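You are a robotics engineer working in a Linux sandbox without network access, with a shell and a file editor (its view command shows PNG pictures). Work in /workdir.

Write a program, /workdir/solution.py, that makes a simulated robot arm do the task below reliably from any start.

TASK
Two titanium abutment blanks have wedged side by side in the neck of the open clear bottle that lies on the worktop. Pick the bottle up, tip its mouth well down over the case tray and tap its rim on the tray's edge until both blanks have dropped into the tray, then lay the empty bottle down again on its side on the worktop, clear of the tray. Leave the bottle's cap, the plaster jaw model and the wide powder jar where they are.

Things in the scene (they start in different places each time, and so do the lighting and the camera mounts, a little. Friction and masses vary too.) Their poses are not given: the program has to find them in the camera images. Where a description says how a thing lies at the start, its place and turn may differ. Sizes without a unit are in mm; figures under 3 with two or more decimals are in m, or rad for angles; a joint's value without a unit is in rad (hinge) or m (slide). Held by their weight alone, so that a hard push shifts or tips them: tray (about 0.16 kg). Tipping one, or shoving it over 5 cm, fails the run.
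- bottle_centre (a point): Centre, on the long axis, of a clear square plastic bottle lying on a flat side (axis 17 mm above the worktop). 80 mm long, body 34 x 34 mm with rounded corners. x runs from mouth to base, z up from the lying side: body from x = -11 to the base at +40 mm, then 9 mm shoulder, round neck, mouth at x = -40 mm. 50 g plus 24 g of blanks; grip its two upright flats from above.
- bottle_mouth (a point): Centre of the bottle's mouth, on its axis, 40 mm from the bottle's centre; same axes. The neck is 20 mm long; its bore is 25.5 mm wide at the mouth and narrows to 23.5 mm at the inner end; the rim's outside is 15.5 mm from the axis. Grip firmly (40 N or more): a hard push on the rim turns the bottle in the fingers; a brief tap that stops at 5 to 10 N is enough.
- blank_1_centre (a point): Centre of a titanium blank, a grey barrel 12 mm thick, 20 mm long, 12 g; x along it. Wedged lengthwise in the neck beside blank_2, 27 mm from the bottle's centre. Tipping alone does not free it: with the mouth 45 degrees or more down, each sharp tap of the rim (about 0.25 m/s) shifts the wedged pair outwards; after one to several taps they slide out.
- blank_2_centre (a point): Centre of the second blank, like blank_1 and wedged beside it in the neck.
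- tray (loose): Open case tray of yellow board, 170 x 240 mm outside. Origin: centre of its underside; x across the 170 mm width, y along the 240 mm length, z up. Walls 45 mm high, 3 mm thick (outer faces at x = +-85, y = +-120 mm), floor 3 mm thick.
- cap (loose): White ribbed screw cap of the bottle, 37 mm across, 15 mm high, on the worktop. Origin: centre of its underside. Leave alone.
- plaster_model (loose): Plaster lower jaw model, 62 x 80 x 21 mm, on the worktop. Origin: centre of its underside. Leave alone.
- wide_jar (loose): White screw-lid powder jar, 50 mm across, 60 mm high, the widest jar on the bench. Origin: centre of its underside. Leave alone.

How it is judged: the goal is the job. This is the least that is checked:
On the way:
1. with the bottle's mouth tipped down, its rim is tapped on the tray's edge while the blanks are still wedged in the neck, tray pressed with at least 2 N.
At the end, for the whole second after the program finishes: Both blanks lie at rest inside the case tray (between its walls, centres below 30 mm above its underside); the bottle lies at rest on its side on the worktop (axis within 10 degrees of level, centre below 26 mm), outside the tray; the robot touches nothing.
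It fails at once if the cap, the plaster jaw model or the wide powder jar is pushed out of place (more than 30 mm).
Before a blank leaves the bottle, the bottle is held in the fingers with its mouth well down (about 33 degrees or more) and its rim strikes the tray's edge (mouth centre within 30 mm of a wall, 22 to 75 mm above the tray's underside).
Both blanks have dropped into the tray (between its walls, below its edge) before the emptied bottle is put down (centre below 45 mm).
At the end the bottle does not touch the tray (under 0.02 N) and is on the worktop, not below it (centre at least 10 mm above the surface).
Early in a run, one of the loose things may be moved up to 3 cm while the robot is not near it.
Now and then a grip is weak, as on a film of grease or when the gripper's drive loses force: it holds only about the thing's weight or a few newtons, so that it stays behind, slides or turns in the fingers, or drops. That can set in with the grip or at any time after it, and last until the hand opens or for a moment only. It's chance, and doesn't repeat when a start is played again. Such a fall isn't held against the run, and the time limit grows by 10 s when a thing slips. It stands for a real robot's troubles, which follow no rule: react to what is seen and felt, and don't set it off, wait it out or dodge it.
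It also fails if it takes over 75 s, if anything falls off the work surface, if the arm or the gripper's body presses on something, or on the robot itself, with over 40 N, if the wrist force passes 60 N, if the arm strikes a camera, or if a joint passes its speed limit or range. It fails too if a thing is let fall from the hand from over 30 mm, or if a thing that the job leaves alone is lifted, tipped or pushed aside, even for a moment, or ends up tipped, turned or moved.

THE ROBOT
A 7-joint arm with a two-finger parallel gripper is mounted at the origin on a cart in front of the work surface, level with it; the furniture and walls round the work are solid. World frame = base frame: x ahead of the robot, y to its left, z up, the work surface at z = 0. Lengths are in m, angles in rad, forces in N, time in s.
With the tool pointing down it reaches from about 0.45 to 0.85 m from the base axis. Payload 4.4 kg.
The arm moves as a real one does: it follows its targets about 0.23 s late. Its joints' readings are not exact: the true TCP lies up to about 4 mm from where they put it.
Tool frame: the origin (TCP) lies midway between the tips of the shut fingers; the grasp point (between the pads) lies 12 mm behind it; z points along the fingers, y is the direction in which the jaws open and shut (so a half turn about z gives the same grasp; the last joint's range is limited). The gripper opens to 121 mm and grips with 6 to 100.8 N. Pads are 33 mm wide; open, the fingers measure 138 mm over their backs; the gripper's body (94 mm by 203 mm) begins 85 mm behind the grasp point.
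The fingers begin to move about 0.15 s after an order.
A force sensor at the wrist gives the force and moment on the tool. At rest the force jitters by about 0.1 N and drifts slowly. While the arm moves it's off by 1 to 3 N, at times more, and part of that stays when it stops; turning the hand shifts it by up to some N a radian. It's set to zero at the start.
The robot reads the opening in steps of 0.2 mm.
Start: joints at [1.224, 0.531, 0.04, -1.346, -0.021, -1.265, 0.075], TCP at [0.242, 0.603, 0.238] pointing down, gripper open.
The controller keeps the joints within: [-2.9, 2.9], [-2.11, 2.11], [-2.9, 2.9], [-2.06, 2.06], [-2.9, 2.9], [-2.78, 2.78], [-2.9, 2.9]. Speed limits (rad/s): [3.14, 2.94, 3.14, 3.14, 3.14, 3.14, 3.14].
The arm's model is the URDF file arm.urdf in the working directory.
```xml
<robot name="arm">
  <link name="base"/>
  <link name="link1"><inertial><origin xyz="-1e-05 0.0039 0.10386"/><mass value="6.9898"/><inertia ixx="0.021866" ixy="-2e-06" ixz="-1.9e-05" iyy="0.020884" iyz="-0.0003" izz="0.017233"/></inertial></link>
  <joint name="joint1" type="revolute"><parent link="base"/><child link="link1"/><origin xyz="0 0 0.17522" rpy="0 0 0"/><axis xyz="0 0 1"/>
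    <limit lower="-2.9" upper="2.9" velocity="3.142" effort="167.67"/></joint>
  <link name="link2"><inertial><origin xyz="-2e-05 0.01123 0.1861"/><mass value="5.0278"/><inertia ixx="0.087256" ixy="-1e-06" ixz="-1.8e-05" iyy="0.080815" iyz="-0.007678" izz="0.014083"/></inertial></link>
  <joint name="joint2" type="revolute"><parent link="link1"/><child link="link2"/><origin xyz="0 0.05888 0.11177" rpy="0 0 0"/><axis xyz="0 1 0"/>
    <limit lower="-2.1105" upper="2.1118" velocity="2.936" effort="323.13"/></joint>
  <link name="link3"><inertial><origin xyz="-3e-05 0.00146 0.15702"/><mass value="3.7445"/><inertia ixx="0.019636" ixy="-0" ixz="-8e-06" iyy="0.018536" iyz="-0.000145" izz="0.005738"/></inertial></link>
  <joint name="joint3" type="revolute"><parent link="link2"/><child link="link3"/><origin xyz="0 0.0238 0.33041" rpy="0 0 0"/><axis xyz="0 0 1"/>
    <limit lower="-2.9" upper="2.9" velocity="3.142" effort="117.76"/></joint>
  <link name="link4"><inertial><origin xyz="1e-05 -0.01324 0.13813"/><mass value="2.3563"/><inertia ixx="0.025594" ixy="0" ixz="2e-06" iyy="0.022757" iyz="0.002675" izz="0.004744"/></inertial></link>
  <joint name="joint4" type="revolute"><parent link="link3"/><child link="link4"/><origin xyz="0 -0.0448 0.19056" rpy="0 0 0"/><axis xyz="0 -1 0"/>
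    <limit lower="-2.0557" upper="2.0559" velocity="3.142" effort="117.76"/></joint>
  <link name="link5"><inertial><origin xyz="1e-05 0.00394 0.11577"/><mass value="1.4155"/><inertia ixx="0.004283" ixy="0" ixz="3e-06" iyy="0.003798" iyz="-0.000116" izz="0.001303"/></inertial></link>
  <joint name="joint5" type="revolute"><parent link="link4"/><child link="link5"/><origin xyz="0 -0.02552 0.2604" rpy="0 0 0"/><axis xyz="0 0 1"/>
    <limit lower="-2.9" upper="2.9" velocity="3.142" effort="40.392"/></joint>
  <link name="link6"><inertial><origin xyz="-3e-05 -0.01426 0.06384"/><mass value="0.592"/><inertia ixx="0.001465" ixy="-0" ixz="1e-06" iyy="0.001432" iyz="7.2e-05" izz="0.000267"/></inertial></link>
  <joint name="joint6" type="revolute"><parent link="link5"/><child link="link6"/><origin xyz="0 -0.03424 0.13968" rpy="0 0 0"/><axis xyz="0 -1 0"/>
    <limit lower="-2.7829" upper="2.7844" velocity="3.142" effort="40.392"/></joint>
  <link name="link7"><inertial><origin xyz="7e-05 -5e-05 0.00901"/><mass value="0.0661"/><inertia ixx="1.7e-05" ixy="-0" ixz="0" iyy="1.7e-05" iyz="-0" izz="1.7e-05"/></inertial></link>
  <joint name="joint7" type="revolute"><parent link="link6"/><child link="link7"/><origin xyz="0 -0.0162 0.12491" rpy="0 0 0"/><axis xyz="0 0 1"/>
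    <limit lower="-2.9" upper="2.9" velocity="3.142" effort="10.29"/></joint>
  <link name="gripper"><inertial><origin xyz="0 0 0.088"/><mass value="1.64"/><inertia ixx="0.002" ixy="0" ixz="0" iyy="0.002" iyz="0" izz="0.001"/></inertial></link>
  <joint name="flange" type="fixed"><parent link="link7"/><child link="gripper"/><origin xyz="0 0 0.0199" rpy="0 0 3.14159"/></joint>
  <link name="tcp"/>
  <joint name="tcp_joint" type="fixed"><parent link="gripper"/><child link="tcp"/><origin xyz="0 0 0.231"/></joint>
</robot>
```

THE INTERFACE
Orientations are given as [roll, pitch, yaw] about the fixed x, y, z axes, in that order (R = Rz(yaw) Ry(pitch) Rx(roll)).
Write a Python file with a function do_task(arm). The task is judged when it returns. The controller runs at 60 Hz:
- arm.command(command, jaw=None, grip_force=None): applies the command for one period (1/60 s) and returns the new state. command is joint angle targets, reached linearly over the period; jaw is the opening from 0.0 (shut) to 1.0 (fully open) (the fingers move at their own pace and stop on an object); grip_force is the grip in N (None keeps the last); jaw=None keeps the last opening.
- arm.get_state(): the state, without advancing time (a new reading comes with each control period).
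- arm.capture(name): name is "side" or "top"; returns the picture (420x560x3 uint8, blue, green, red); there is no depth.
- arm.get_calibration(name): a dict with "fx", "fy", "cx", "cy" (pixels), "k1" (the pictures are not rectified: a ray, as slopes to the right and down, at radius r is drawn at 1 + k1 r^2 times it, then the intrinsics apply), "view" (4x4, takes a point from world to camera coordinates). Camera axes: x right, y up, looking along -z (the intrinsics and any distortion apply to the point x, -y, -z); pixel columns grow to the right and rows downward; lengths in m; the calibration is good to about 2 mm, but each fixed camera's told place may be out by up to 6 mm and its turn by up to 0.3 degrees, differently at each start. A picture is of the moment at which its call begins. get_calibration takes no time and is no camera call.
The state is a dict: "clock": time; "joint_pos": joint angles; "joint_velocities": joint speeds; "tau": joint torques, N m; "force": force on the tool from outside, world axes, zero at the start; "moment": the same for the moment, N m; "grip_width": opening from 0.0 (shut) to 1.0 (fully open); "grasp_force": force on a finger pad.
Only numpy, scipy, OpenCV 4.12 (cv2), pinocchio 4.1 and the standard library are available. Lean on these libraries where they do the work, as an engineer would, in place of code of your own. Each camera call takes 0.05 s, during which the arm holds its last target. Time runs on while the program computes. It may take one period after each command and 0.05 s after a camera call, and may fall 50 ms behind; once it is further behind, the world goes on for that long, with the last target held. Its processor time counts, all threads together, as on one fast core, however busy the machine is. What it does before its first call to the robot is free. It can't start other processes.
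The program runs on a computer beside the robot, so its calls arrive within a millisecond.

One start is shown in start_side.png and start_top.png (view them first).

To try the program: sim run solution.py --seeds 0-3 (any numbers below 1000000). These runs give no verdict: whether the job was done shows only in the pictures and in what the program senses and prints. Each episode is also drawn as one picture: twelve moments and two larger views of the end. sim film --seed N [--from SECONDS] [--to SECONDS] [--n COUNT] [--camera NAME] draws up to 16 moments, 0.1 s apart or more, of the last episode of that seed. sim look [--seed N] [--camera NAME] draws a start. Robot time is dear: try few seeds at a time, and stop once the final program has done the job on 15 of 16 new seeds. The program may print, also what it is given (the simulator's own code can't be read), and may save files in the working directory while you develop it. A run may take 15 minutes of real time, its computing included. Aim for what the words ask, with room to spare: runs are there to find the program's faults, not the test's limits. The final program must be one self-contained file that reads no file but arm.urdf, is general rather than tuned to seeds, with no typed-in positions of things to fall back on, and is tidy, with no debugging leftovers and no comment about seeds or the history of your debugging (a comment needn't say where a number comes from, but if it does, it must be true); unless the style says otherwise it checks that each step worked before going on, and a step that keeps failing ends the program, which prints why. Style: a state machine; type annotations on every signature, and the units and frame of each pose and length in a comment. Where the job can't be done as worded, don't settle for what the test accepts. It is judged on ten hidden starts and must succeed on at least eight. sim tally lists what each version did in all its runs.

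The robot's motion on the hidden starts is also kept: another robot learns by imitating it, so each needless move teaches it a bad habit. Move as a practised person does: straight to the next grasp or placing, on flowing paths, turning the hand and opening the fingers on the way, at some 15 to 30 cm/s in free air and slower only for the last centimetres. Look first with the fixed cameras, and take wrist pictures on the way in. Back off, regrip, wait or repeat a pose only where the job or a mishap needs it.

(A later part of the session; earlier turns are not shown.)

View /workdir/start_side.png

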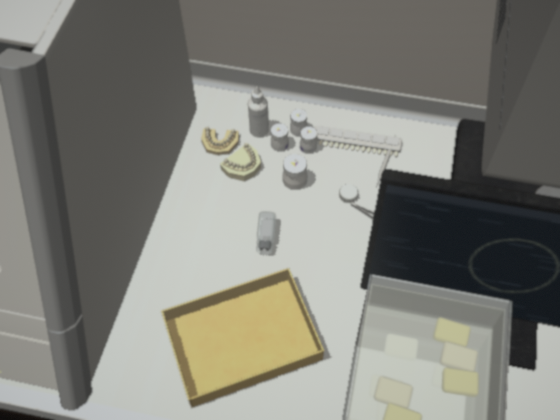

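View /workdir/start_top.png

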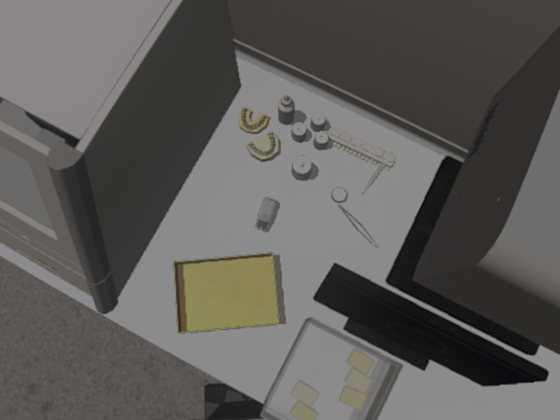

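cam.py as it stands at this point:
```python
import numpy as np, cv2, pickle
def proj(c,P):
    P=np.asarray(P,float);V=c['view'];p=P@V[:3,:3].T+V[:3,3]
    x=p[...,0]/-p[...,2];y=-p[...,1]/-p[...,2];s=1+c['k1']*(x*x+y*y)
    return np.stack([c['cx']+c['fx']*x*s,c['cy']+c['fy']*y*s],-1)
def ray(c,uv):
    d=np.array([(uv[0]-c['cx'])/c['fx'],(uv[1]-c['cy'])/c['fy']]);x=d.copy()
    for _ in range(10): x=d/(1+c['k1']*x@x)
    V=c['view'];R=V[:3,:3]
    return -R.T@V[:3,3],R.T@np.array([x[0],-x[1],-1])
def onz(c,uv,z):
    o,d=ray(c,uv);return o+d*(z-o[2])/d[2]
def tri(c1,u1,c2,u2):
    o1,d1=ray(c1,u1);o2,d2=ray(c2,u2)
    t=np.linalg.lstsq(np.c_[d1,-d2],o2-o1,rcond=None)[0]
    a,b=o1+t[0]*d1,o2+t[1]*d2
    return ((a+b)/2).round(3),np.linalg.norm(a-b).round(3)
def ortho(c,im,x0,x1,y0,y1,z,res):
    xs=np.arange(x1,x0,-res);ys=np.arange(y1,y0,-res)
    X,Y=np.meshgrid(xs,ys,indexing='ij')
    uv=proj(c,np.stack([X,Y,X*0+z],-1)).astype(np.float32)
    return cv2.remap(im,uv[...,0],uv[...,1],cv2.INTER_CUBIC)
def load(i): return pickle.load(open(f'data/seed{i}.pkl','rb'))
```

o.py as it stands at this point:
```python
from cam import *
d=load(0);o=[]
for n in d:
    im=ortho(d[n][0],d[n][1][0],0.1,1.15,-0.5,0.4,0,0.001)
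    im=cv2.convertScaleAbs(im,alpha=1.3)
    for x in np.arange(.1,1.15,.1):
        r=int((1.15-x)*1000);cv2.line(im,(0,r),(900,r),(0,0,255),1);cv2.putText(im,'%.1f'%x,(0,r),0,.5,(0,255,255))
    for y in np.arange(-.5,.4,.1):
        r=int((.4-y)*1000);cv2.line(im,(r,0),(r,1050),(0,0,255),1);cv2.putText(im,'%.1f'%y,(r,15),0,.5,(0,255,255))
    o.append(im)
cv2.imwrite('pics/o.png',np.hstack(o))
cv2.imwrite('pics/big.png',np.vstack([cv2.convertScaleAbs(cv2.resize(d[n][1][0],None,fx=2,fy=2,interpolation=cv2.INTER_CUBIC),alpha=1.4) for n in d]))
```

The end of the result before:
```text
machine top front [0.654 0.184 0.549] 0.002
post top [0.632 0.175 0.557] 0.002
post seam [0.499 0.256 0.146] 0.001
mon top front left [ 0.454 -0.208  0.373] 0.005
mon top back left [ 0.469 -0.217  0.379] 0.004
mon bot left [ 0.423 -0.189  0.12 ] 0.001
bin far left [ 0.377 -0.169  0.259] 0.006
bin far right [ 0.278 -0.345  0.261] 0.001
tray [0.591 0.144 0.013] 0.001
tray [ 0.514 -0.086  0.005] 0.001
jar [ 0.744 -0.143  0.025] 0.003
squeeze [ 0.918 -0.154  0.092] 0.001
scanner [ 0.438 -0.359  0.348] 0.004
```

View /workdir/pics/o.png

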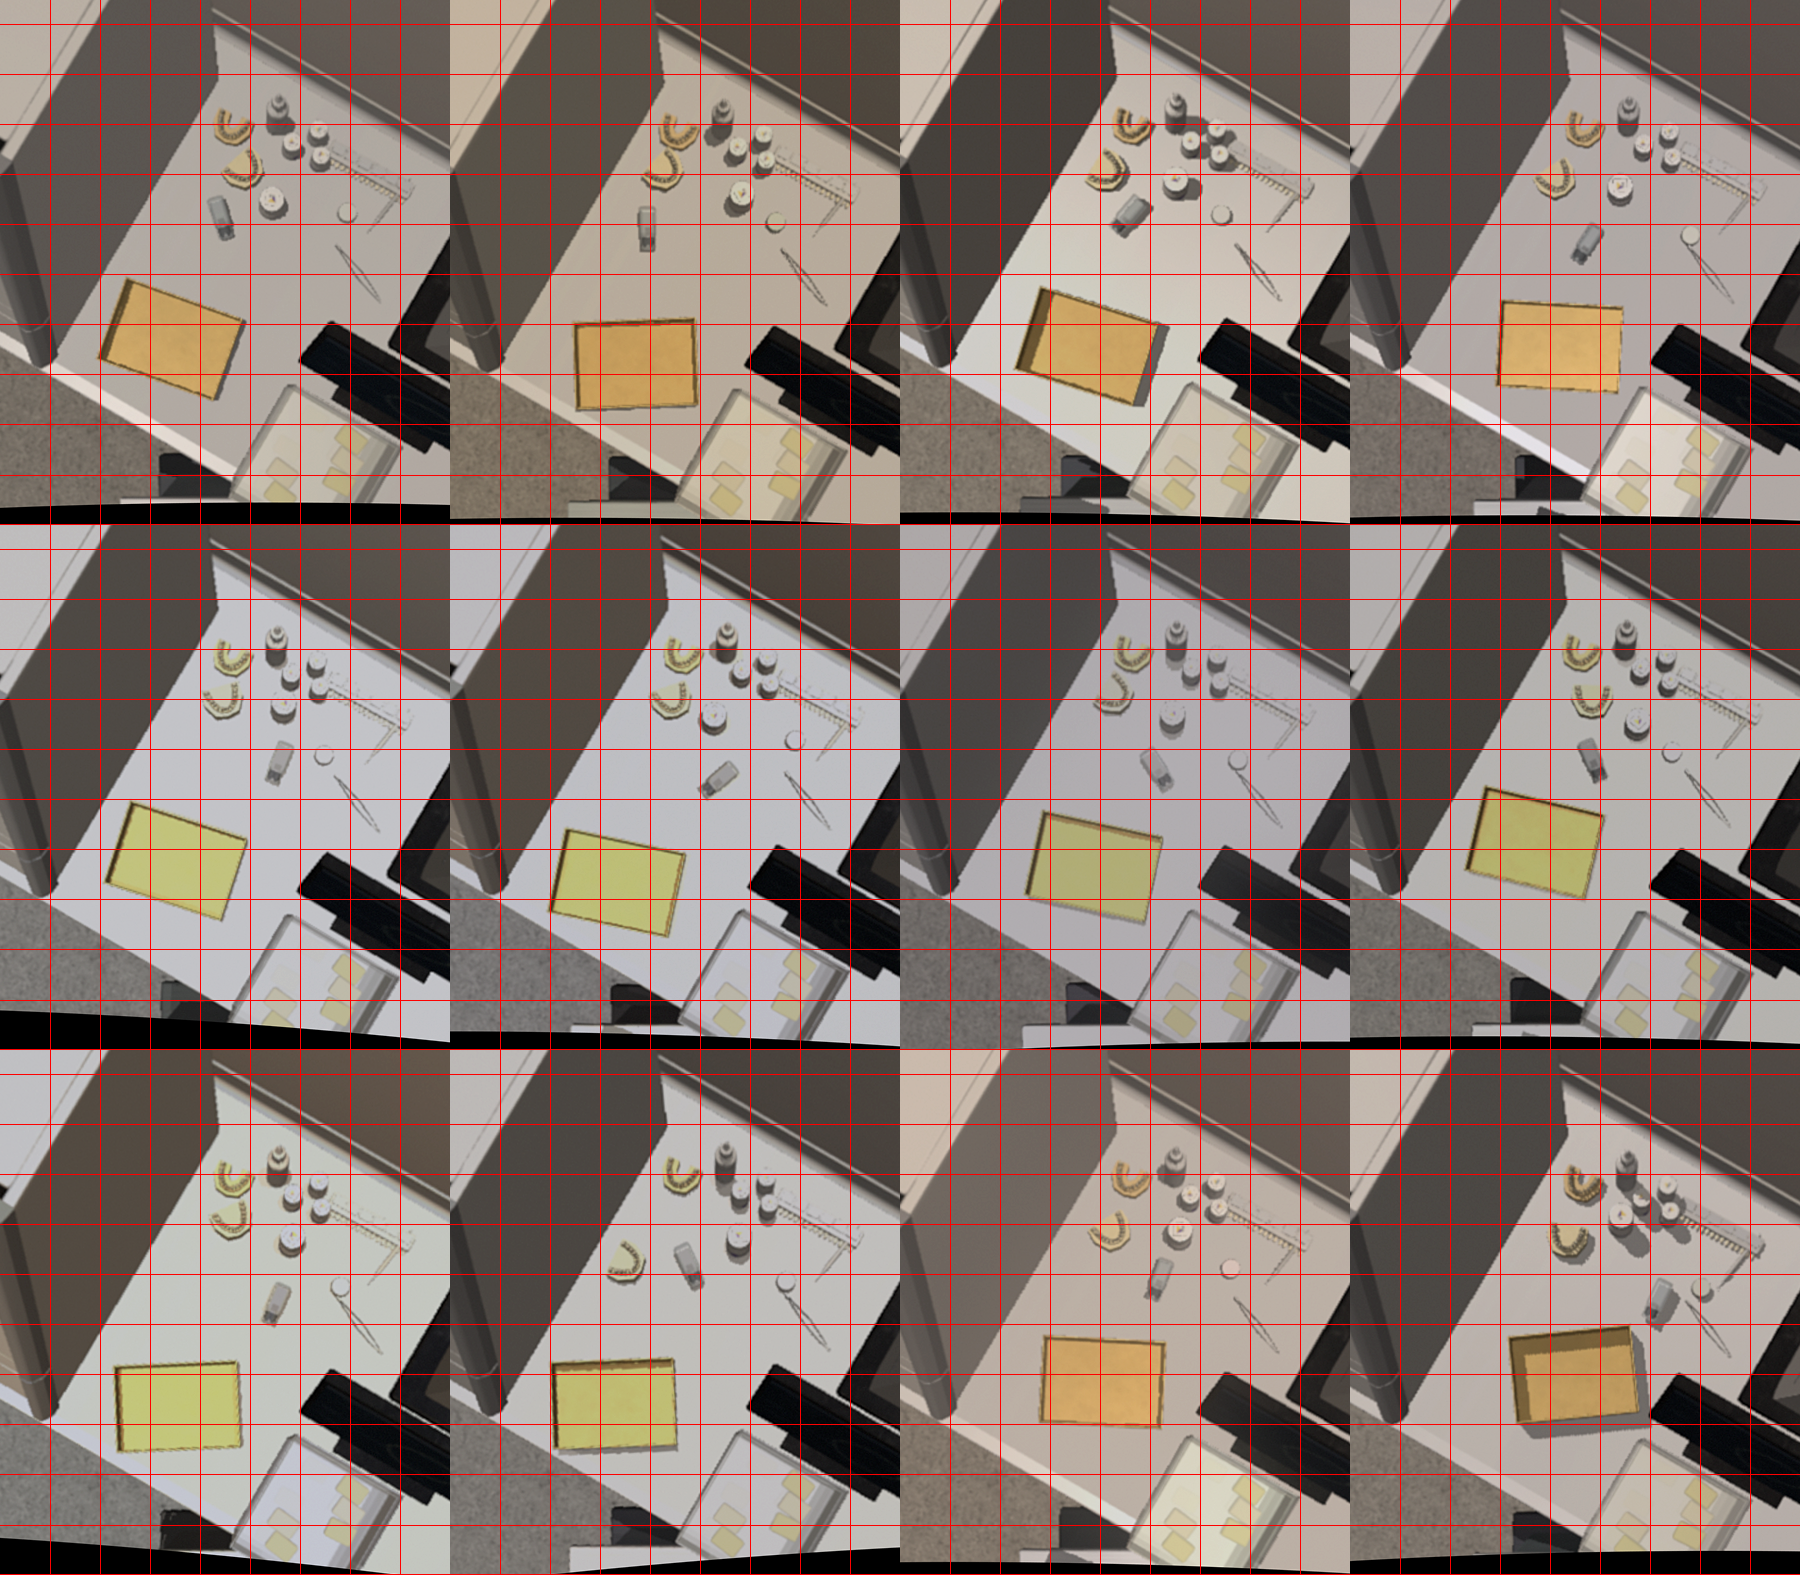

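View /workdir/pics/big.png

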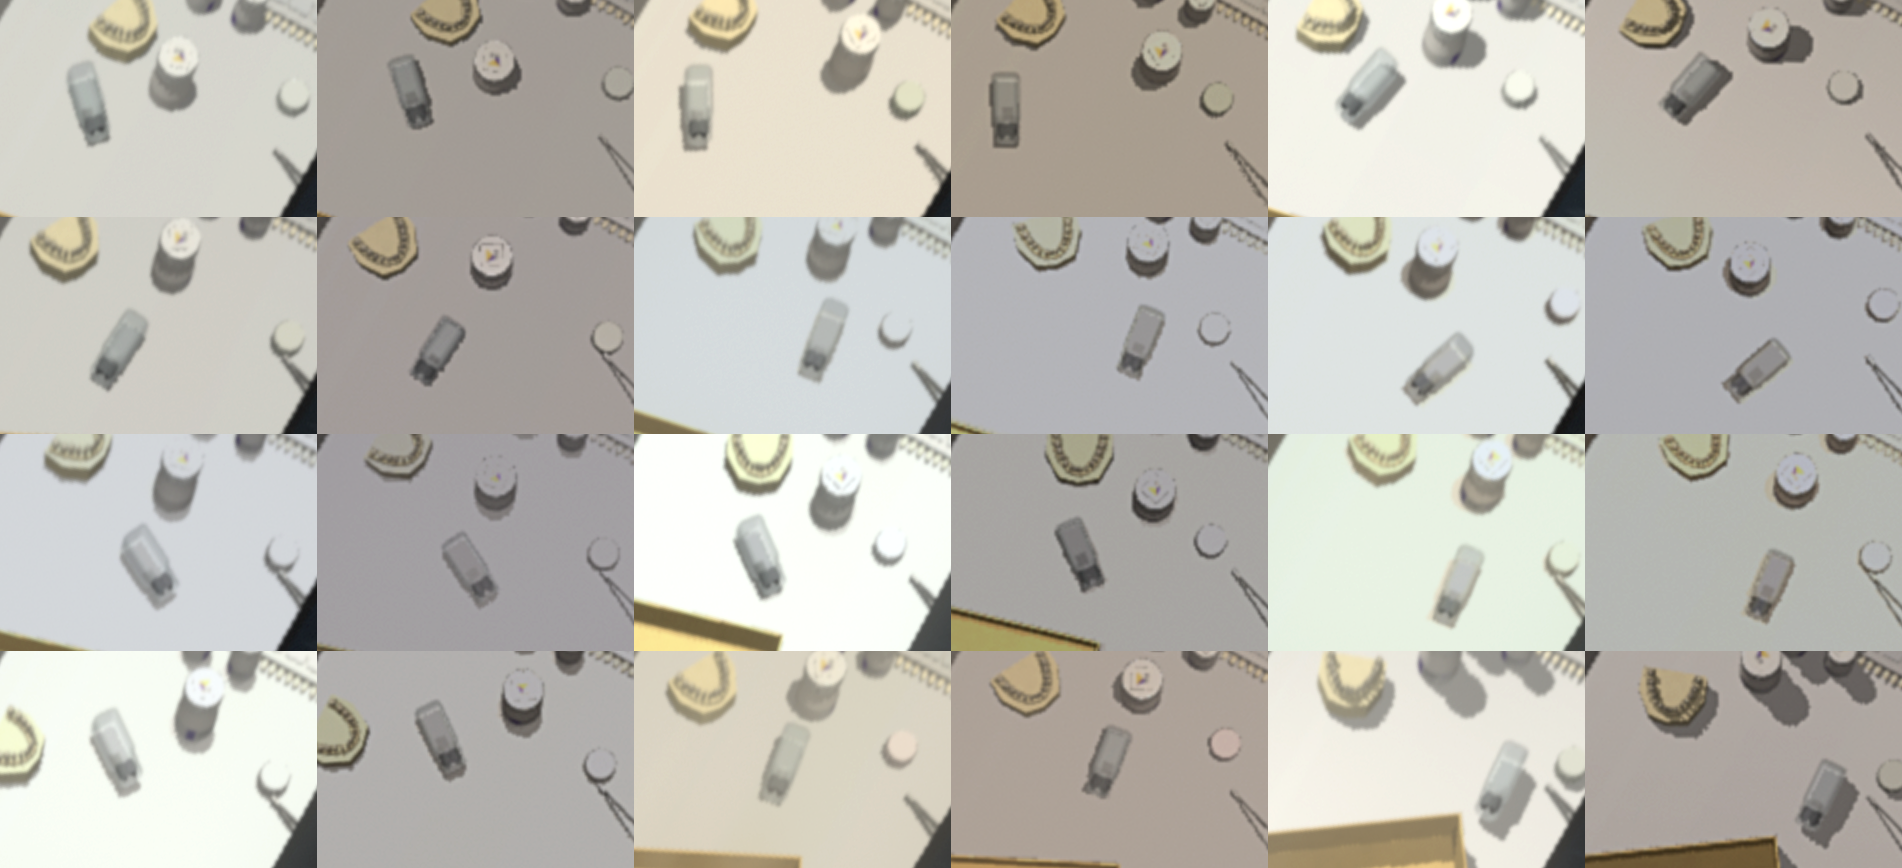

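```bash
cd /workdir; cat > kin.py <<'E'
import numpy as np, pinocchio as pin
M=pin.buildModelFromUrdf('arm.urdf');D=M.createData();F=M.getFrameId('tcp')
LIM=np.array([2.9,2.11,2.9,2.06,2.9,2.78,2.9])
Q0=np.array([1.224,0.531,0.04,-1.346,-0.021,-1.265,0.075])
def fk(q):
    pin.framesForwardKinematics(M,D,q);return D.oMf[F].copy()
def Rz(a): return pin.rpy.rpyToMatrix(0,0,a)
def Ry(a): return pin.rpy.rpyToMatrix(0,a,0)
def Rx(a): return pin.rpy.rpyToMatrix(a,0,0)
def ik(p,R,q,q3,n=50):
    q=q.copy();q[2]=q3;idx=[0,1,3,4,5,6]
    for _ in range(n):
        T=fk(q);e=np.r_[p-T.translation,pin.log3(R@T.rotation.T)]
        if np.abs(e).max()<1e-5:break
        J=pin.computeFrameJacobian(M,D,q,F,pin.LOCAL_WORLD_ALIGNED)[:,idx]
        d=np.linalg.solve(J.T@J+1e-5*np.eye(6),J.T@e);q[idx]+=d*min(1,0.4/np.abs(d).max())
    return q,np.abs(e).max()
def uv(p): return np.array([p[0]*.866-p[1]*.5,p[0]*.5+p[1]*.866,p[2]])
E
cat > k1.py <<'E'
from kin import *
np.set_printoptions(precision=2,suppress=True,linewidth=200)
print(fk(Q0))
r=np.radians
for az in (-10,-30):
 for th in (50,60):
  for q3 in (-.8,-.4,0,.4,.8):
    R=Rz(r(az))@Ry(r(th))@Rx(np.pi)
    q,e=ik(np.array([.35,.02,.09]),R,np.array([0,.6,0,-1.4,0,-2,0.]),q3)
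    fk(q);print(az,th,q,'%.0e'%e,'elbow',D.oMi[4].translation,uv(D.oMi[4].translation),'wrist',uv(D.oMi[6].translation))
E
python k1.py
```

```text
  R =
    0.371825     0.928303 -0.000213618
    0.928303    -0.371825  7.45633e-05
-1.02111e-05 -0.000226027           -1
  p = 0.241729 0.603254 0.238535

-10 50 [ 0.42  1.14 -0.8  -1.47  0.56 -1.74 -0.4 ] 7e-06 elbow [0.4  0.23 0.54] [0.23 0.4  0.54] wrist [0.56 0.31 0.33]
-10 50 [ 0.24  0.94 -0.4  -1.54  0.33 -1.62 -0.13] 1e-08 elbow [0.39 0.14 0.61] [0.27 0.31 0.61] wrist [0.56 0.31 0.33]
-10 50 [ 0.01  0.82  0.   -1.62  0.14 -1.56  0.12] 5e-06 elbow [0.38 0.04 0.64] [0.31 0.23 0.64] wrist [0.56 0.31 0.33]
-10 50 [-0.25  0.78  0.4  -1.71 -0.01 -1.54  0.35] 5e-06 elbow [ 0.38 -0.05  0.65] [0.35 0.14 0.65] wrist [0.56 0.3  0.34]
-10 50 [-0.51  0.81  0.8  -1.79 -0.15 -1.56  0.6 ] 2e-08 elbow [ 0.37 -0.15  0.62] [0.4  0.06 0.62] wrist [0.55 0.3  0.34]
-10 60 [ 0.38  1.26 -0.8  -1.36  0.55 -1.9  -0.42] 1e-05 elbow [0.43 0.23 0.48] [0.26 0.41 0.48] wrist [0.6  0.32 0.27]
-10 60 [ 0.22  1.07 -0.4  -1.43  0.34 -1.79 -0.14] 8e-09 elbow [0.43 0.14 0.55] [0.3  0.33 0.55] wrist [0.59 0.32 0.28]
-10 60 [ 0.    0.95  0.   -1.51  0.15 -1.73  0.11] 4e-06 elbow [0.42 0.04 0.59] [0.35 0.24 0.59] wrist [0.59 0.32 0.28]
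-10 60 [-0.24  0.9   0.4  -1.59 -0.   -1.7   0.36] 8e-06 elbow [ 0.42 -0.06  0.6 ] [0.39 0.16 0.6 ] wrist [0.59 0.32 0.28]
-10 60 [-0.49  0.94  0.8  -1.67 -0.13 -1.72  0.62] 9e-08 elbow [ 0.41 -0.16  0.57] [0.44 0.07 0.57] wrist [0.59 0.31 0.29]
-30 50 [ 0.27  1.11 -0.8  -1.53  0.69 -1.76 -0.26] 1e-06 elbow [0.42 0.17 0.55] [0.28 0.36 0.55] wrist [0.58 0.21 0.33]
-30 50 [ 0.09  0.91 -0.4  -1.59  0.47 -1.61 -0.  ] 4e-09 elbow [0.4  0.08 0.62] [0.3  0.27 0.62] wrist [0.58 0.21 0.33]
-30 50 [-0.15  0.79  0.   -1.67  0.29 -1.52  0.23] 1e-06 elbow [ 0.37 -0.02  0.65] [0.33 0.17 0.65] wrist [0.58 0.21 0.33]
-30 50 [-0.41  0.75  0.4  -1.76  0.13 -1.46  0.46] 9e-06 elbow [ 0.35 -0.11  0.66] [0.36 0.08 0.66] wrist [0.58 0.21 0.34]
-30 50 [-0.67  0.78  0.8  -1.84 -0.02 -1.45  0.7 ] 2e-07 elbow [ 0.34 -0.2   0.63] [ 0.39 -0.01  0.63] wrist [0.57 0.2  0.34]
-30 60 [ 0.23  1.24 -0.8  -1.42  0.7  -1.93 -0.29] 5e-06 elbow [0.46 0.16 0.49] [0.32 0.37 0.49] wrist [0.62 0.21 0.27]
-30 60 [ 0.06  1.04 -0.4  -1.49  0.49 -1.77 -0.03] 1e-08 elbow [0.44 0.07 0.57] [0.34 0.28 0.57] wrist [0.62 0.21 0.28]
-30 60 [-0.17  0.92  0.   -1.56  0.31 -1.67  0.22] 6e-07 elbow [ 0.41 -0.03  0.6 ] [0.37 0.18 0.6 ] wrist [0.62 0.21 0.28]
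-30 60 [-0.42  0.88  0.4  -1.65  0.15 -1.61  0.46] 2e-09 elbow [ 0.39 -0.13  0.61] [0.4  0.08 0.61] wrist [0.61 0.21 0.28]
-30 60 [-0.67  0.92  0.8  -1.73 -0.   -1.59  0.72] 3e-07 elbow [ 0.37 -0.23  0.58] [ 0.44 -0.01  0.58] wrist [0.61 0.2  0.29]
```

```bash
cd /workdir; cat > k2.py <<'E'
from kin import *
np.set_printoptions(precision=2,suppress=True,linewidth=200)
r=np.radians
for p in ([.72,0,.01],[.62,-.2,.01],[.7,-.1,.01]):
  for q3 in (-.9,-.6,-.3,0):
    R=Rz(0)@Rx(np.pi)
    q,e=ik(np.array(p),R,np.array([0,.6,0,-1.4,0,-1.2,0.]),q3)
    fk(q);print(p,q,'%.0e'%e,'elbow',D.oMi[4].translation,uv(D.oMi[4].translation),'wrist',uv(D.oMi[6].translation))
E
python k2.py
(cat kin.py; cat <<'E'
import pickle
from scipy.interpolate import CubicSpline
def do_task(arm):
    log=[];pics=[];r=np.radians
    q=[arm.get_state()['joint_pos'].copy()]
    def cmd(qq,**k):
        s=arm.command(qq,**k);log.append((qq.copy(),s));q[0]=qq;return s
    def snap(tag):
        for n in('side','top'):
            s=arm.get_state();pics.append((tag,n,s,arm.capture(n)))
    def pose(w): return w[:3],Rz(r(-30))@Ry(w[3])@Rx(np.pi)@Rz(w[4])
    cur=[np.r_[fk(q[0]).translation,0,-r(30)-1.19,q[0][2]]]
    def move(ws,T,**k):
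        W=np.array([cur[0]]+ws,float);s=np.r_[0,np.cumsum(np.linalg.norm(np.diff(W[:,:3],axis=0),axis=1)+1e-4)]
        sp=CubicSpline(s/s[-1],W,bc_type='natural');n=int(T*60)
        for i in range(1,n+1):
            t=i/n;w=sp(t*t*(3-2*t));cmd(ik(*pose(w),q[0],w[5])[0],**k)
        cur[0]=W[-1]
    def wait(T,**k):
        for i in range(int(T*60)):cmd(q[0],**k)
    g=-r(30)-r(15)
    move([[.33,.33,.22,0,-1.3,-.1],[.48,.1,.18,0,-1.0,-.35],[.716,-.036,.09,0,g,-.5]],3.5,jaw=.55);wait(.6);snap('above')
    move([[.716,-.036,.007,0,g,-.5]],.9);wait(.5);snap('down')
    wait(.8,jaw=0,grip_force=80);snap('grip')
    move([[.716,-.036,.07,0,g,-.5]],.7);wait(.5);snap('lift')
    move([[.58,.0,.15,.4,1.0,-.6],[.36,.07,.125,r(60),r(166),-.7]],3);wait(1);snap('pretap');print(q[0])
    pickle.dump((log,pics,{n:arm.get_calibration(n) for n in('side','top')}),open('data/e1.pkl','wb'))
E
) > e1.py; sim run e1.py --seeds 0 --film; ls pics
```

```text
[0.72, 0, 0.01] [ 0.4   1.19 -0.9  -1.14  0.9  -1.2  -0.47] 1e-06 elbow [0.41 0.23 0.51] [0.24 0.41 0.51] wrist [0.62 0.38 0.39]
[0.72, 0, 0.01] [ 0.32  1.05 -0.6  -1.19  0.6  -1.07 -0.32] 2e-06 elbow [0.4  0.18 0.57] [0.26 0.36 0.57] wrist [0.62 0.38 0.39]
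[0.72, 0, 0.01] [ 0.2   0.94 -0.3  -1.26  0.29 -0.98 -0.14] 3e-09 elbow [0.4  0.12 0.6 ] [0.28 0.3  0.6 ] wrist [0.62 0.38 0.39]
[0.72, 0, 0.01] [ 0.05  0.87  0.   -1.34  0.   -0.93  0.05] 4e-07 elbow [0.39 0.06 0.62] [0.31 0.25 0.62] wrist [0.61 0.37 0.39]
[0.62, -0.2, 0.01] [ 0.16  1.11 -0.9  -1.36  0.91 -1.1  -0.88] 4e-08 elbow [0.44 0.12 0.55] [0.32 0.33 0.55] wrist [0.64 0.15 0.39]
[0.62, -0.2, 0.01] [ 0.06  0.96 -0.6  -1.42  0.6  -0.95 -0.7 ] 2e-06 elbow [0.41 0.07 0.61] [0.32 0.26 0.61] wrist [0.64 0.15 0.39]
[0.62, -0.2, 0.01] [-0.08  0.85 -0.3  -1.49  0.3  -0.86 -0.48] 5e-09 elbow [0.38 0.01 0.64] [0.33 0.2  0.64] wrist [0.64 0.15 0.39]
[0.62, -0.2, 0.01] [-0.25  0.77  0.   -1.57  0.   -0.81 -0.25] 6e-06 elbow [ 0.36 -0.05  0.66] [0.34 0.13 0.66] wrist [0.63 0.15 0.39]
[0.7, -0.1, 0.01] [ 0.27  1.17 -0.9  -1.18  0.9  -1.18 -0.63] 3e-08 elbow [0.44 0.18 0.52] [0.29 0.37 0.52] wrist [0.66 0.28 0.39]
[0.7, -0.1, 0.01] [ 0.19  1.04 -0.6  -1.23  0.6  -1.04 -0.48] 7e-07 elbow [0.42 0.13 0.57] [0.3  0.32 0.57] wrist [0.66 0.28 0.39]
[0.7, -0.1, 0.01] [ 0.07  0.93 -0.3  -1.3   0.29 -0.95 -0.29] 1e-09 elbow [0.4  0.07 0.61] [0.32 0.26 0.61] wrist [0.65 0.28 0.39]
[0.7, -0.1, 0.01] [-0.09  0.85  0.   -1.39 -0.   -0.91 -0.09] 4e-07 elbow [0.39 0.   0.63] [0.34 0.2  0.63] wrist [0.65 0.28 0.39]
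seed 0: ran (13.3 s)
  peaks (forces smoothed over 0.04 s; joint_speed as a share of its limit): {'wrist_N': 1.66, 'joint_speed': 0.58}
  printed:
    [ 0.26737741  1.11966594 -0.7        -1.42786752  0.68511594 -1.94131551
      2.76541788]
seed 0 drawn, picture: /workdir/pics/film_14_0.png
1 run
big.png
film_14_0.png
look_1.png
m_side.png
m_top.png
o.png
```

```bash
cd /workdir; cat > v1.py <<'E'
import pickle,cv2,numpy as np,sys
from cam import *
from kin import *
log,pics,cal=pickle.load(open(sys.argv[1],'rb'))
o=[]
for tag,n,s,im in pics:
    T=fk(s['joint_pos']);c=proj(cal[n],T.translation)
    k=4;x0,y0=c[0]-45,c[1]-60
    im=cv2.warpAffine(im,np.array([[k,0,-x0*k],[0,k,-y0*k]]),(90*k,110*k),flags=cv2.INTER_CUBIC)
    im=cv2.convertScaleAbs(im,alpha=1.5 if n=='top' else 1.1)
    w=s['grip_width']*.121/2
    for y in (-w,w,-w-.0085,w+.0085):
      for x in(-.0165,.0165):
        p=(proj(cal[n],T.act(np.array([x,y,0.])))-[x0,y0])*k;cv2.circle(im,tuple(p.round().astype(int)),1,(0,0,255),-1)
    cv2.putText(im,tag,(3,15),0,.5,(0,255,0));o.append(im)
cv2.imwrite('pics/o.png',np.vstack([np.hstack(o[0::2]),np.hstack(o[1::2])]))
cv2.imwrite('pics/big.png',np.vstack([np.hstack([cv2.resize(p[3],None,fx=1.5,fy=1.5) for p in pp]) for pp in (pics[:2],pics[-2:])]))
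E
python v1.py data/e1.pkl
```

View /workdir/pics/film_14_0.png

View /workdir/pics/o.png

View /workdir/pics/big.png

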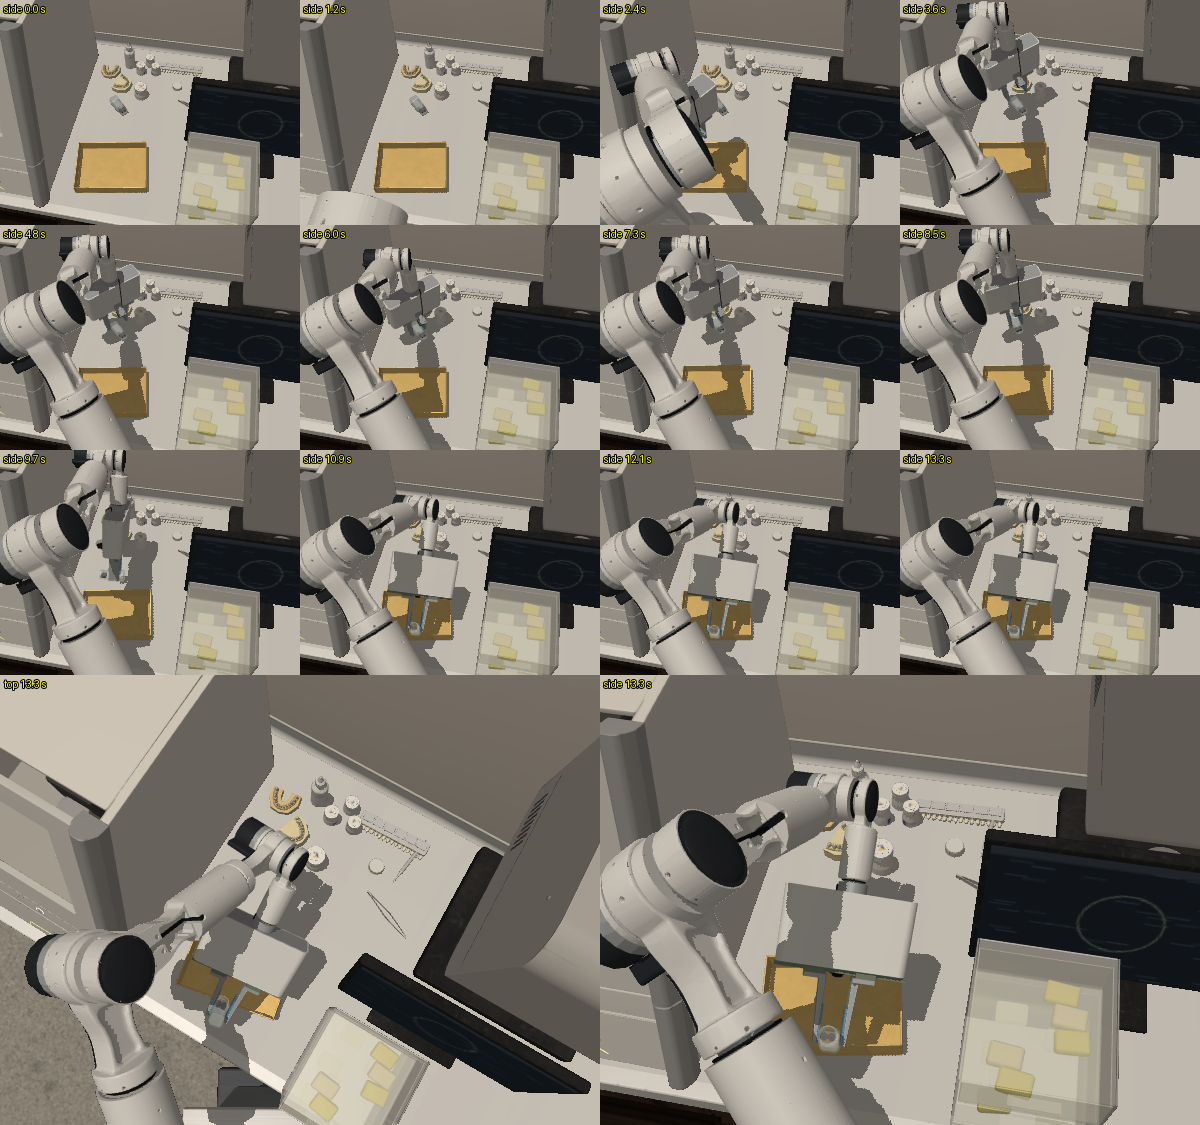

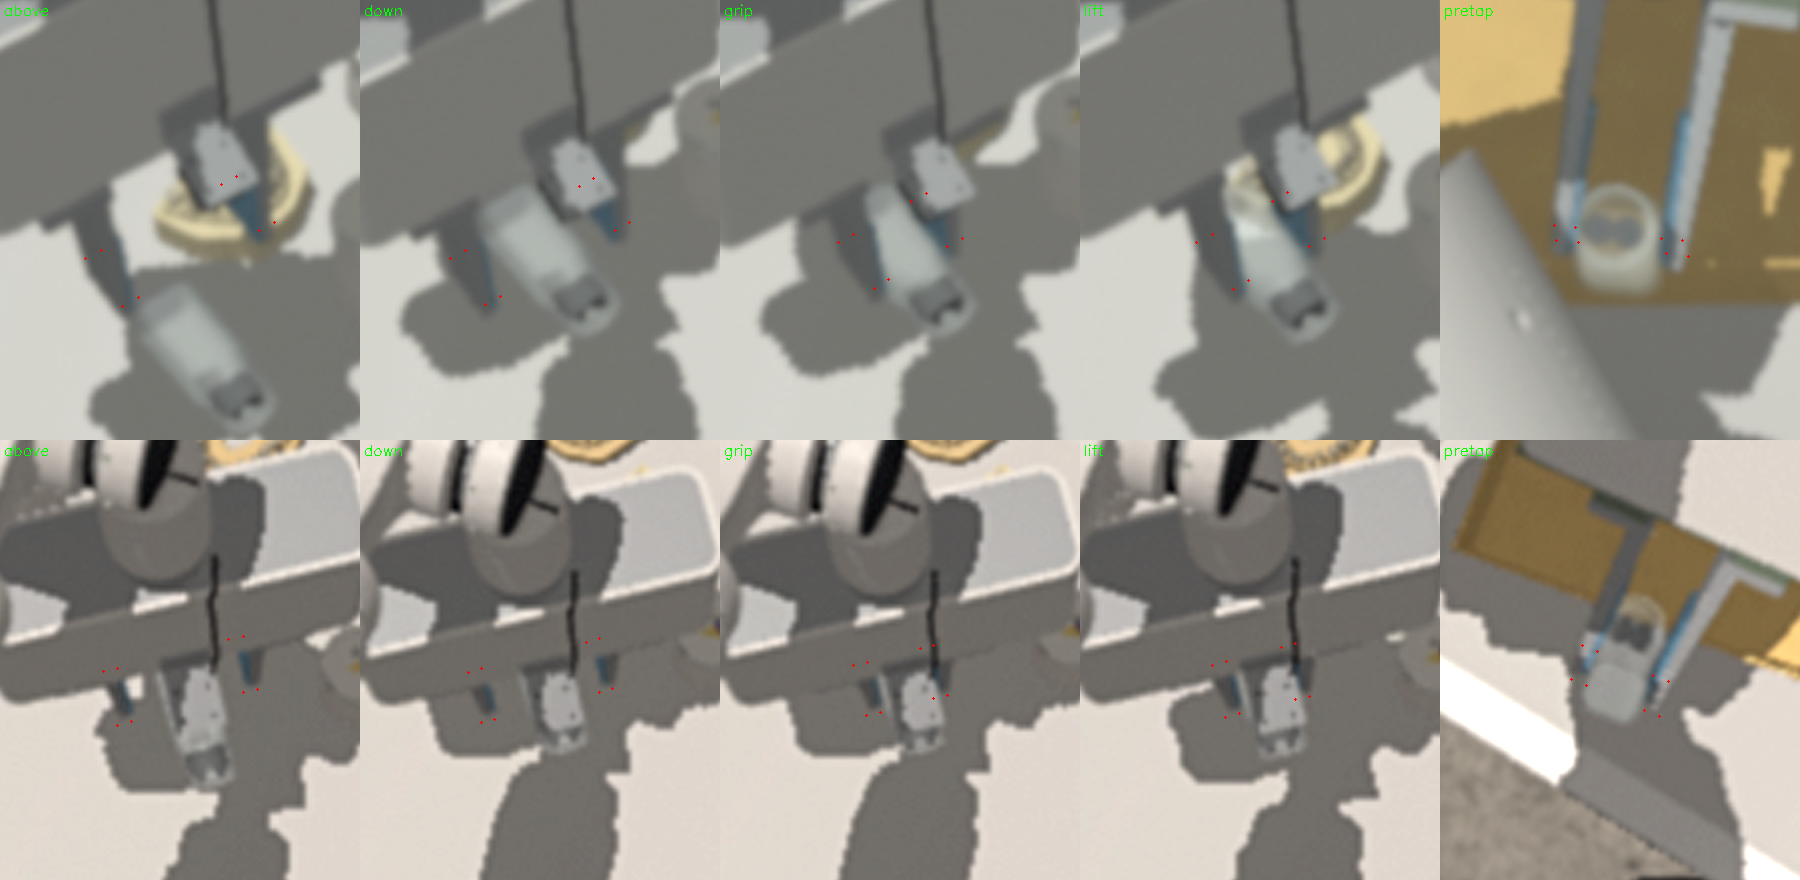

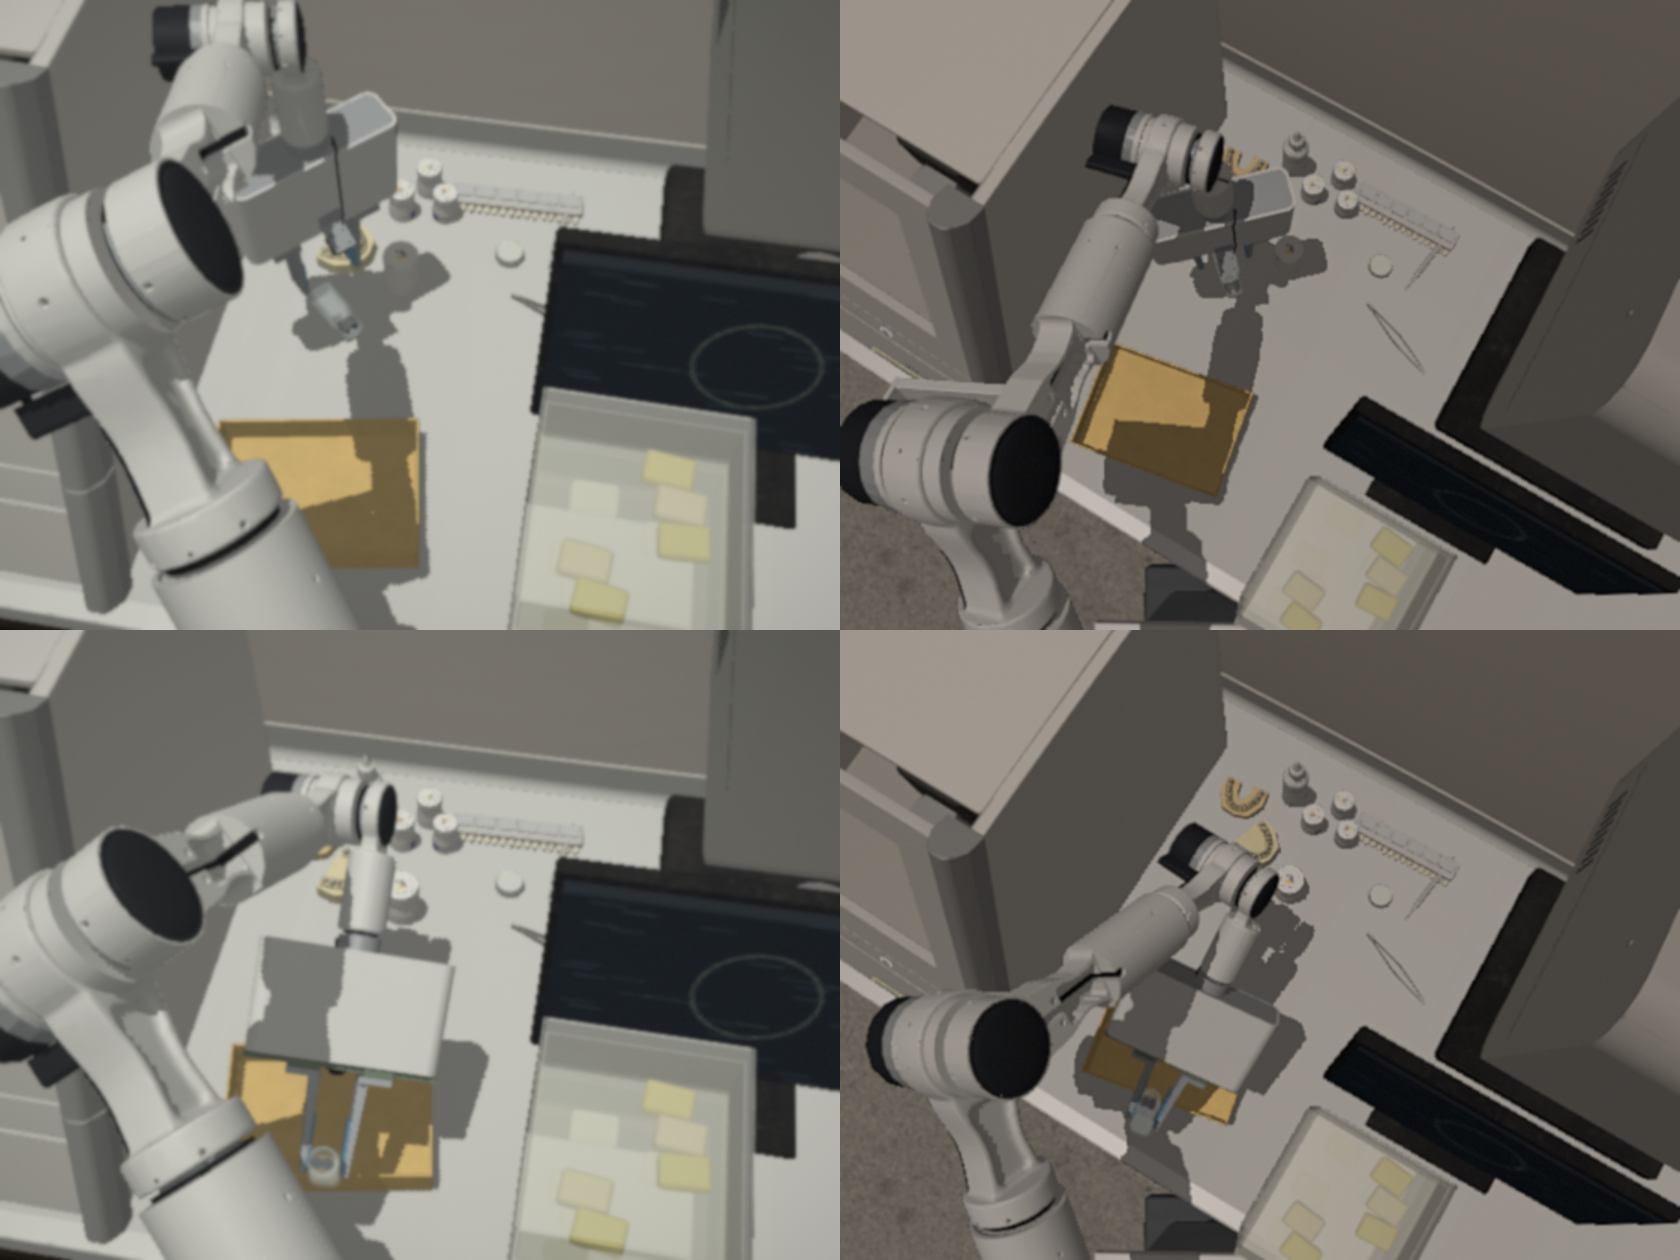

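```bash
cd /workdir; python -c "import matplotlib; print(matplotlib.__version__)"; cat > id1.py <<'E'
import pickle,numpy as np
from scipy.optimize import least_squares
from scipy.signal import lsim
np.set_printoptions(precision=4,suppress=True,linewidth=200)
log,pics,cal=pickle.load(open('data/e1.pkl','rb'))
t=np.array([s['clock'] for _,s in log]);U=np.array([u for u,_ in log]);Q=np.array([s['joint_pos'] for _,s in log])
print(np.unique(np.diff(t).round(3),return_counts=True))
tt=np.arange(t[0],t[-1],1/600)
for j in range(7):
    tk=np.r_[t-1/60+1e-6,t];uk=np.r_[np.r_[U[0,j],U[:-1,j]],U[:,j]];o=np.argsort(tk);u=np.interp(tt,tk[o],uk[o])-U[0,j]
    def f(p):
        y=lsim(([1],[1/p[1]**2,2*p[2]/p[1],1]),u,tt-tt[0])[1]
        return np.interp(t-p[0],tt,y)+U[0,j]+p[3]-Q[:,j]
    r=least_squares(f,[.08,15,1,0]);print(j,r.x,r.fun.std(),np.abs(r.fun).max())
for i in range(0,len(t),15):
    s=log[i][1];print('%.2f'%t[i],s['force'].round(2),s['moment'].round(3),round(s['grip_width']*121,1),round(s['grasp_force'],1),(1000*(Q[i]-U[i])).round(1))
E
python id1.py
```

```text
(array([0.017, 0.117]), array([685,   4]))
0 [ 0.0677 14.6099  1.1619 -0.0004] 0.0007515531262133036 0.0017735912351830307
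1 [  0.1084 100.3459   6.1065  -0.0007] 0.0009598385361888695 0.0024014751316190353
2 [ 0.048  11.6753  1.0366  0.0004] 0.0006727363752342162 0.0012933689030334428
3 [  0.0933 116.7035   7.9869  -0.0002] 0.0010774874146453279 0.0023225908278534657
4 [ 0.0852 66.5     4.7786 -0.0002] 0.0004797120333185688 0.0011636665683845693
5 [ 0.0536 14.16    1.2306  0.0002] 0.000681847311367448 0.0019309545227956804
6 [ 0.0282 10.4527  1.0338  0.0002] 0.0002986322268068988 0.000846665404376612
0.02 [0.07 0.01 0.02] [-0.003 -0.008  0.005] 121.0 0.0 [-0.   0.6  0.   1.   0.2 -1.1 -0.3]
0.27 [-0.15  0.42 -0.18] [0.049 0.021 0.005] 108.3 0.0 [  9.   17.7   4.9  31.1  -3.  -13.8  -6. ]
0.52 [-0.15  0.91 -0.5 ] [ 0.047  0.014 -0.001] 69.9 0.0 [ 22.7  40.3  11.3  70.8  -6.5 -31.  -12.8]
0.77 [-1.77  0.23  1.41] [0.055 0.017 0.014] 66.5 0.0 [ 37.9  56.4  18.1  98.3  -8.8 -41.8 -13.5]
1.02 [ 1.14  0.77 -0.17] [ 0.035  0.007 -0.011] 66.5 0.0 [ 56.3  62.6  27.2 107.5 -10.1 -44.4  -2.8]
1.27 [-0.49  0.57 -0.1 ] [ 0.024  0.001 -0.002] 66.5 0.0 [ 78.   55.   40.8  97.  -11.  -40.6  24.3]
1.52 [ 0.9   1.39 -0.33] [ 0.012  0.004 -0.009] 66.5 0.0 [100.7  28.9  60.   65.7 -14.4 -33.9  66.9]
1.77 [-0.19  1.86 -0.84] [-0.031 -0.001  0.002] 66.5 0.0 [119.1 -17.2  75.   16.  -25.6 -27.  111.2]
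2.02 [ 0.42 -0.85  0.17] [-0.053  0.011 -0.004] 66.5 0.0 [122.7 -72.8  75.8 -43.7 -47.3 -17.2 134.2]
2.27 [0.38 0.11 0.97] [-0.065 -0.014 -0.005] 66.5 0.0 [ 108.1 -113.2   61.9  -95.   -67.6    0.2  121.2]
2.52 [-0.24 -1.27 -0.4 ] [-0.063 -0.044 -0.004] 66.5 0.0 [  85.3 -126.9   44.1 -126.9  -71.8   22.9   82.7]
2.77 [ 2.17  0.83 -1.33] [-0.057 -0.047 -0.   ] 66.5 0.0 [  64.3 -118.5   30.5 -136.7  -61.5   37.9   42.3]
3.02 [ 0.4  -2.8   1.16] [-0.069 -0.073 -0.005] 66.5 0.0 [  46.9  -96.5   20.9 -124.9  -45.2   42.    13.5]
3.27 [ 1.62 -0.99  0.47] [-0.052 -0.078 -0.011] 66.5 0.0 [ 30.  -65.   12.9 -91.6 -27.9  34.   -0.2]
3.52 [ 1.72 -0.56 -0.81] [-0.069 -0.085  0.006] 66.5 0.0 [ 10.6 -25.4   4.8 -37.6 -10.4  15.   -2. ]
3.77 [ 1.03 -0.82 -0.11] [-0.043 -0.057 -0.006] 66.5 0.0 [ 1.7 -4.7  0.8 -6.5 -1.7  2.6 -0.4]
4.02 [ 0.63 -0.49  0.07] [-0.036 -0.039 -0.01 ] 66.5 0.0 [ 0.7 -1.5  0.2 -1.2 -0.2  0.4 -0. ]
4.37 [ 0.68 -0.63  0.01] [-0.045 -0.037 -0.006] 66.5 0.0 [ -0.3  -7.6  -0.    5.7  -5.  -12.1   4. ]
4.62 [ 0.93 -0.98  0.58] [-0.043 -0.037 -0.005] 66.5 0.0 [ -1.8 -26.8  -0.1  17.4 -17.9 -37.9  13.3]
4.87 [ 1.32 -1.24  0.27] [-0.042 -0.043 -0.007] 66.5 0.0 [ -2.1 -31.8  -0.1  15.  -22.5 -41.3  16. ]
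5.12 [ 0.26 -0.68 -0.83] [-0.038 -0.04  -0.019] 66.5 0.0 [ -0.6 -15.1  -0.1   5.8 -11.3 -19.3   8. ]
5.37 [ 0.98 -0.65 -0.08] [-0.038 -0.039 -0.005] 66.5 0.0 [-0.  -2.4 -0.1  1.  -1.9 -3.1  1.3]
5.72 [ 1.04 -0.84  0.03] [-0.04  -0.051 -0.007] 66.5 0.0 [ 0.  -0.6 -0.1  0.1 -0.1 -0.2  0.1]
5.97 [ 1.07 -0.84  0.2 ] [-0.034 -0.046 -0.021] 53.9 0.0 [ 0.  -0.1 -0.1  0.  -0.  -0.   0. ]
6.22 [ 0.83 -0.66  0.48] [-0.024 -0.004 -0.018] 34.0 78.4 [ 0.  -0.1 -0.1  0.   0.   0.  -0. ]
6.47 [ 1.06 -0.58  0.17] [-0.019 -0.076 -0.003] 34.0 2.3 [ 0.  -0.  -0.1  0.   0.1  0.1 -0.1]
6.82 [ 1.5  -0.98 -1.03] [-0.099 -0.107 -0.005] 34.0 2.2 [ 0.2 17.1 -0.1 -5.9 12.1 19.3 -7.9]
7.07 [ 0.65 -0.86 -0.84] [-0.037 -0.055 -0.009] 33.6 80.0 [  1.2  31.8  -0.1 -14.9  22.   39.3 -15.3]
7.32 [ 1.36 -0.35 -0.25] [-0.041 -0.054 -0.015] 33.6 80.0 [ 1.8 15.5 -0.1 -9.1 11.7 22.9 -8.5]
7.57 [ 1.19 -0.48 -0.87] [-0.034 -0.051 -0.01 ] 33.6 80.0 [ 0.5  2.3 -0.1 -1.6  1.9  3.8 -1.4]
7.92 [ 1.15 -0.22 -0.89] [-0.036 -0.075 -0.011] 33.6 80.0 [-0.   0.6 -0.1 -0.2  0.1  0.4 -0.5]
8.17 [ 0.72 -0.87 -1.02] [-0.057 -0.076 -0.005] 33.6 80.0 [  1.    3.6   5.6  -4.2  -6.6  25.7 -79.6]
8.42 [ 0.92 -1.17 -0.68] [-0.09  -0.133 -0.006] 33.6 80.0 [   2.7    7.7   13.9  -10.4  -14.7   64.3 -203.5]
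8.67 [ 1.53 -2.34 -2.14] [-0.144 -0.223 -0.007] 33.6 80.0 [   4.1    8.6   20.1  -14.3  -21.2   95.4 -310.2]
8.92 [ 0.6  -1.78 -0.17] [-0.257 -0.334 -0.015] 33.6 80.0 [   4.7    5.6   24.1  -12.5  -26.   113.2 -382.4]
9.17 [ 1.33 -2.85 -1.52] [-0.366 -0.473 -0.019] 33.6 80.0 [   3.5   -1.2   25.6   -1.6  -29.3  115.  -410.7]
9.42 [ 0.4  -2.94  0.53] [-0.506 -0.611  0.007] 33.6 80.0 [   0.2  -13.    24.5   20.1  -30.5  101.5 -393.1]
9.67 [ 0.26 -3.56  0.52] [-0.6   -0.731  0.015] 33.6 80.0 [  -5.2  -24.3   22.1   41.   -28.7   80.4 -347.9]
9.92 [-1.34 -1.72 -1.84] [-0.682 -0.88   0.023] 33.6 80.0 [ -10.4  -34.4   19.1   54.3  -24.8   59.4 -292.1]
10.17 [-2.06 -0.74 -0.76] [-0.757 -1.032  0.054] 33.6 80.0 [ -12.8  -40.9   16.1   56.9  -19.8   41.9 -233.4]
10.42 [-1.6  -1.46  0.57] [-0.8   -1.14   0.061] 33.6 80.0 [ -13.1  -40.5   12.8   49.4  -14.6   28.3 -173.8]
10.67 [-0.67 -2.52  1.34] [-0.821 -1.229  0.058] 33.6 80.0 [ -10.7  -31.2    9.    34.6   -9.4   17.3 -111.3]
10.92 [-0.76 -2.04 -0.11] [-0.857 -1.29   0.053] 33.6 80.0 [ -5.5 -13.2   4.4  14.5  -4.1   6.9 -42.2]
11.17 [-1.87 -1.38  0.07] [-0.858 -1.306  0.054] 33.6 80.0 [-1.4 -2.6  1.   2.8 -0.8  1.2 -6.7]
11.42 [-1.44 -1.84  0.07] [-0.841 -1.311  0.052] 33.6 80.0 [-0.2 -0.8  0.2  0.6 -0.2  0.2 -0.8]
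11.67 [-1.38 -1.66  0.37] [-0.858 -1.313  0.058] 33.6 80.0 [-0.  -0.2  0.   0.1 -0.   0.  -0.1]
Traceback (most recent call last):
  File "<string>", line 1, in <module>
    import matplotlib; print(matplotlib.__version__)
    ^^^^^^^^^^^^^^^^^
ModuleNotFoundError: No module named 'matplotlib'
```

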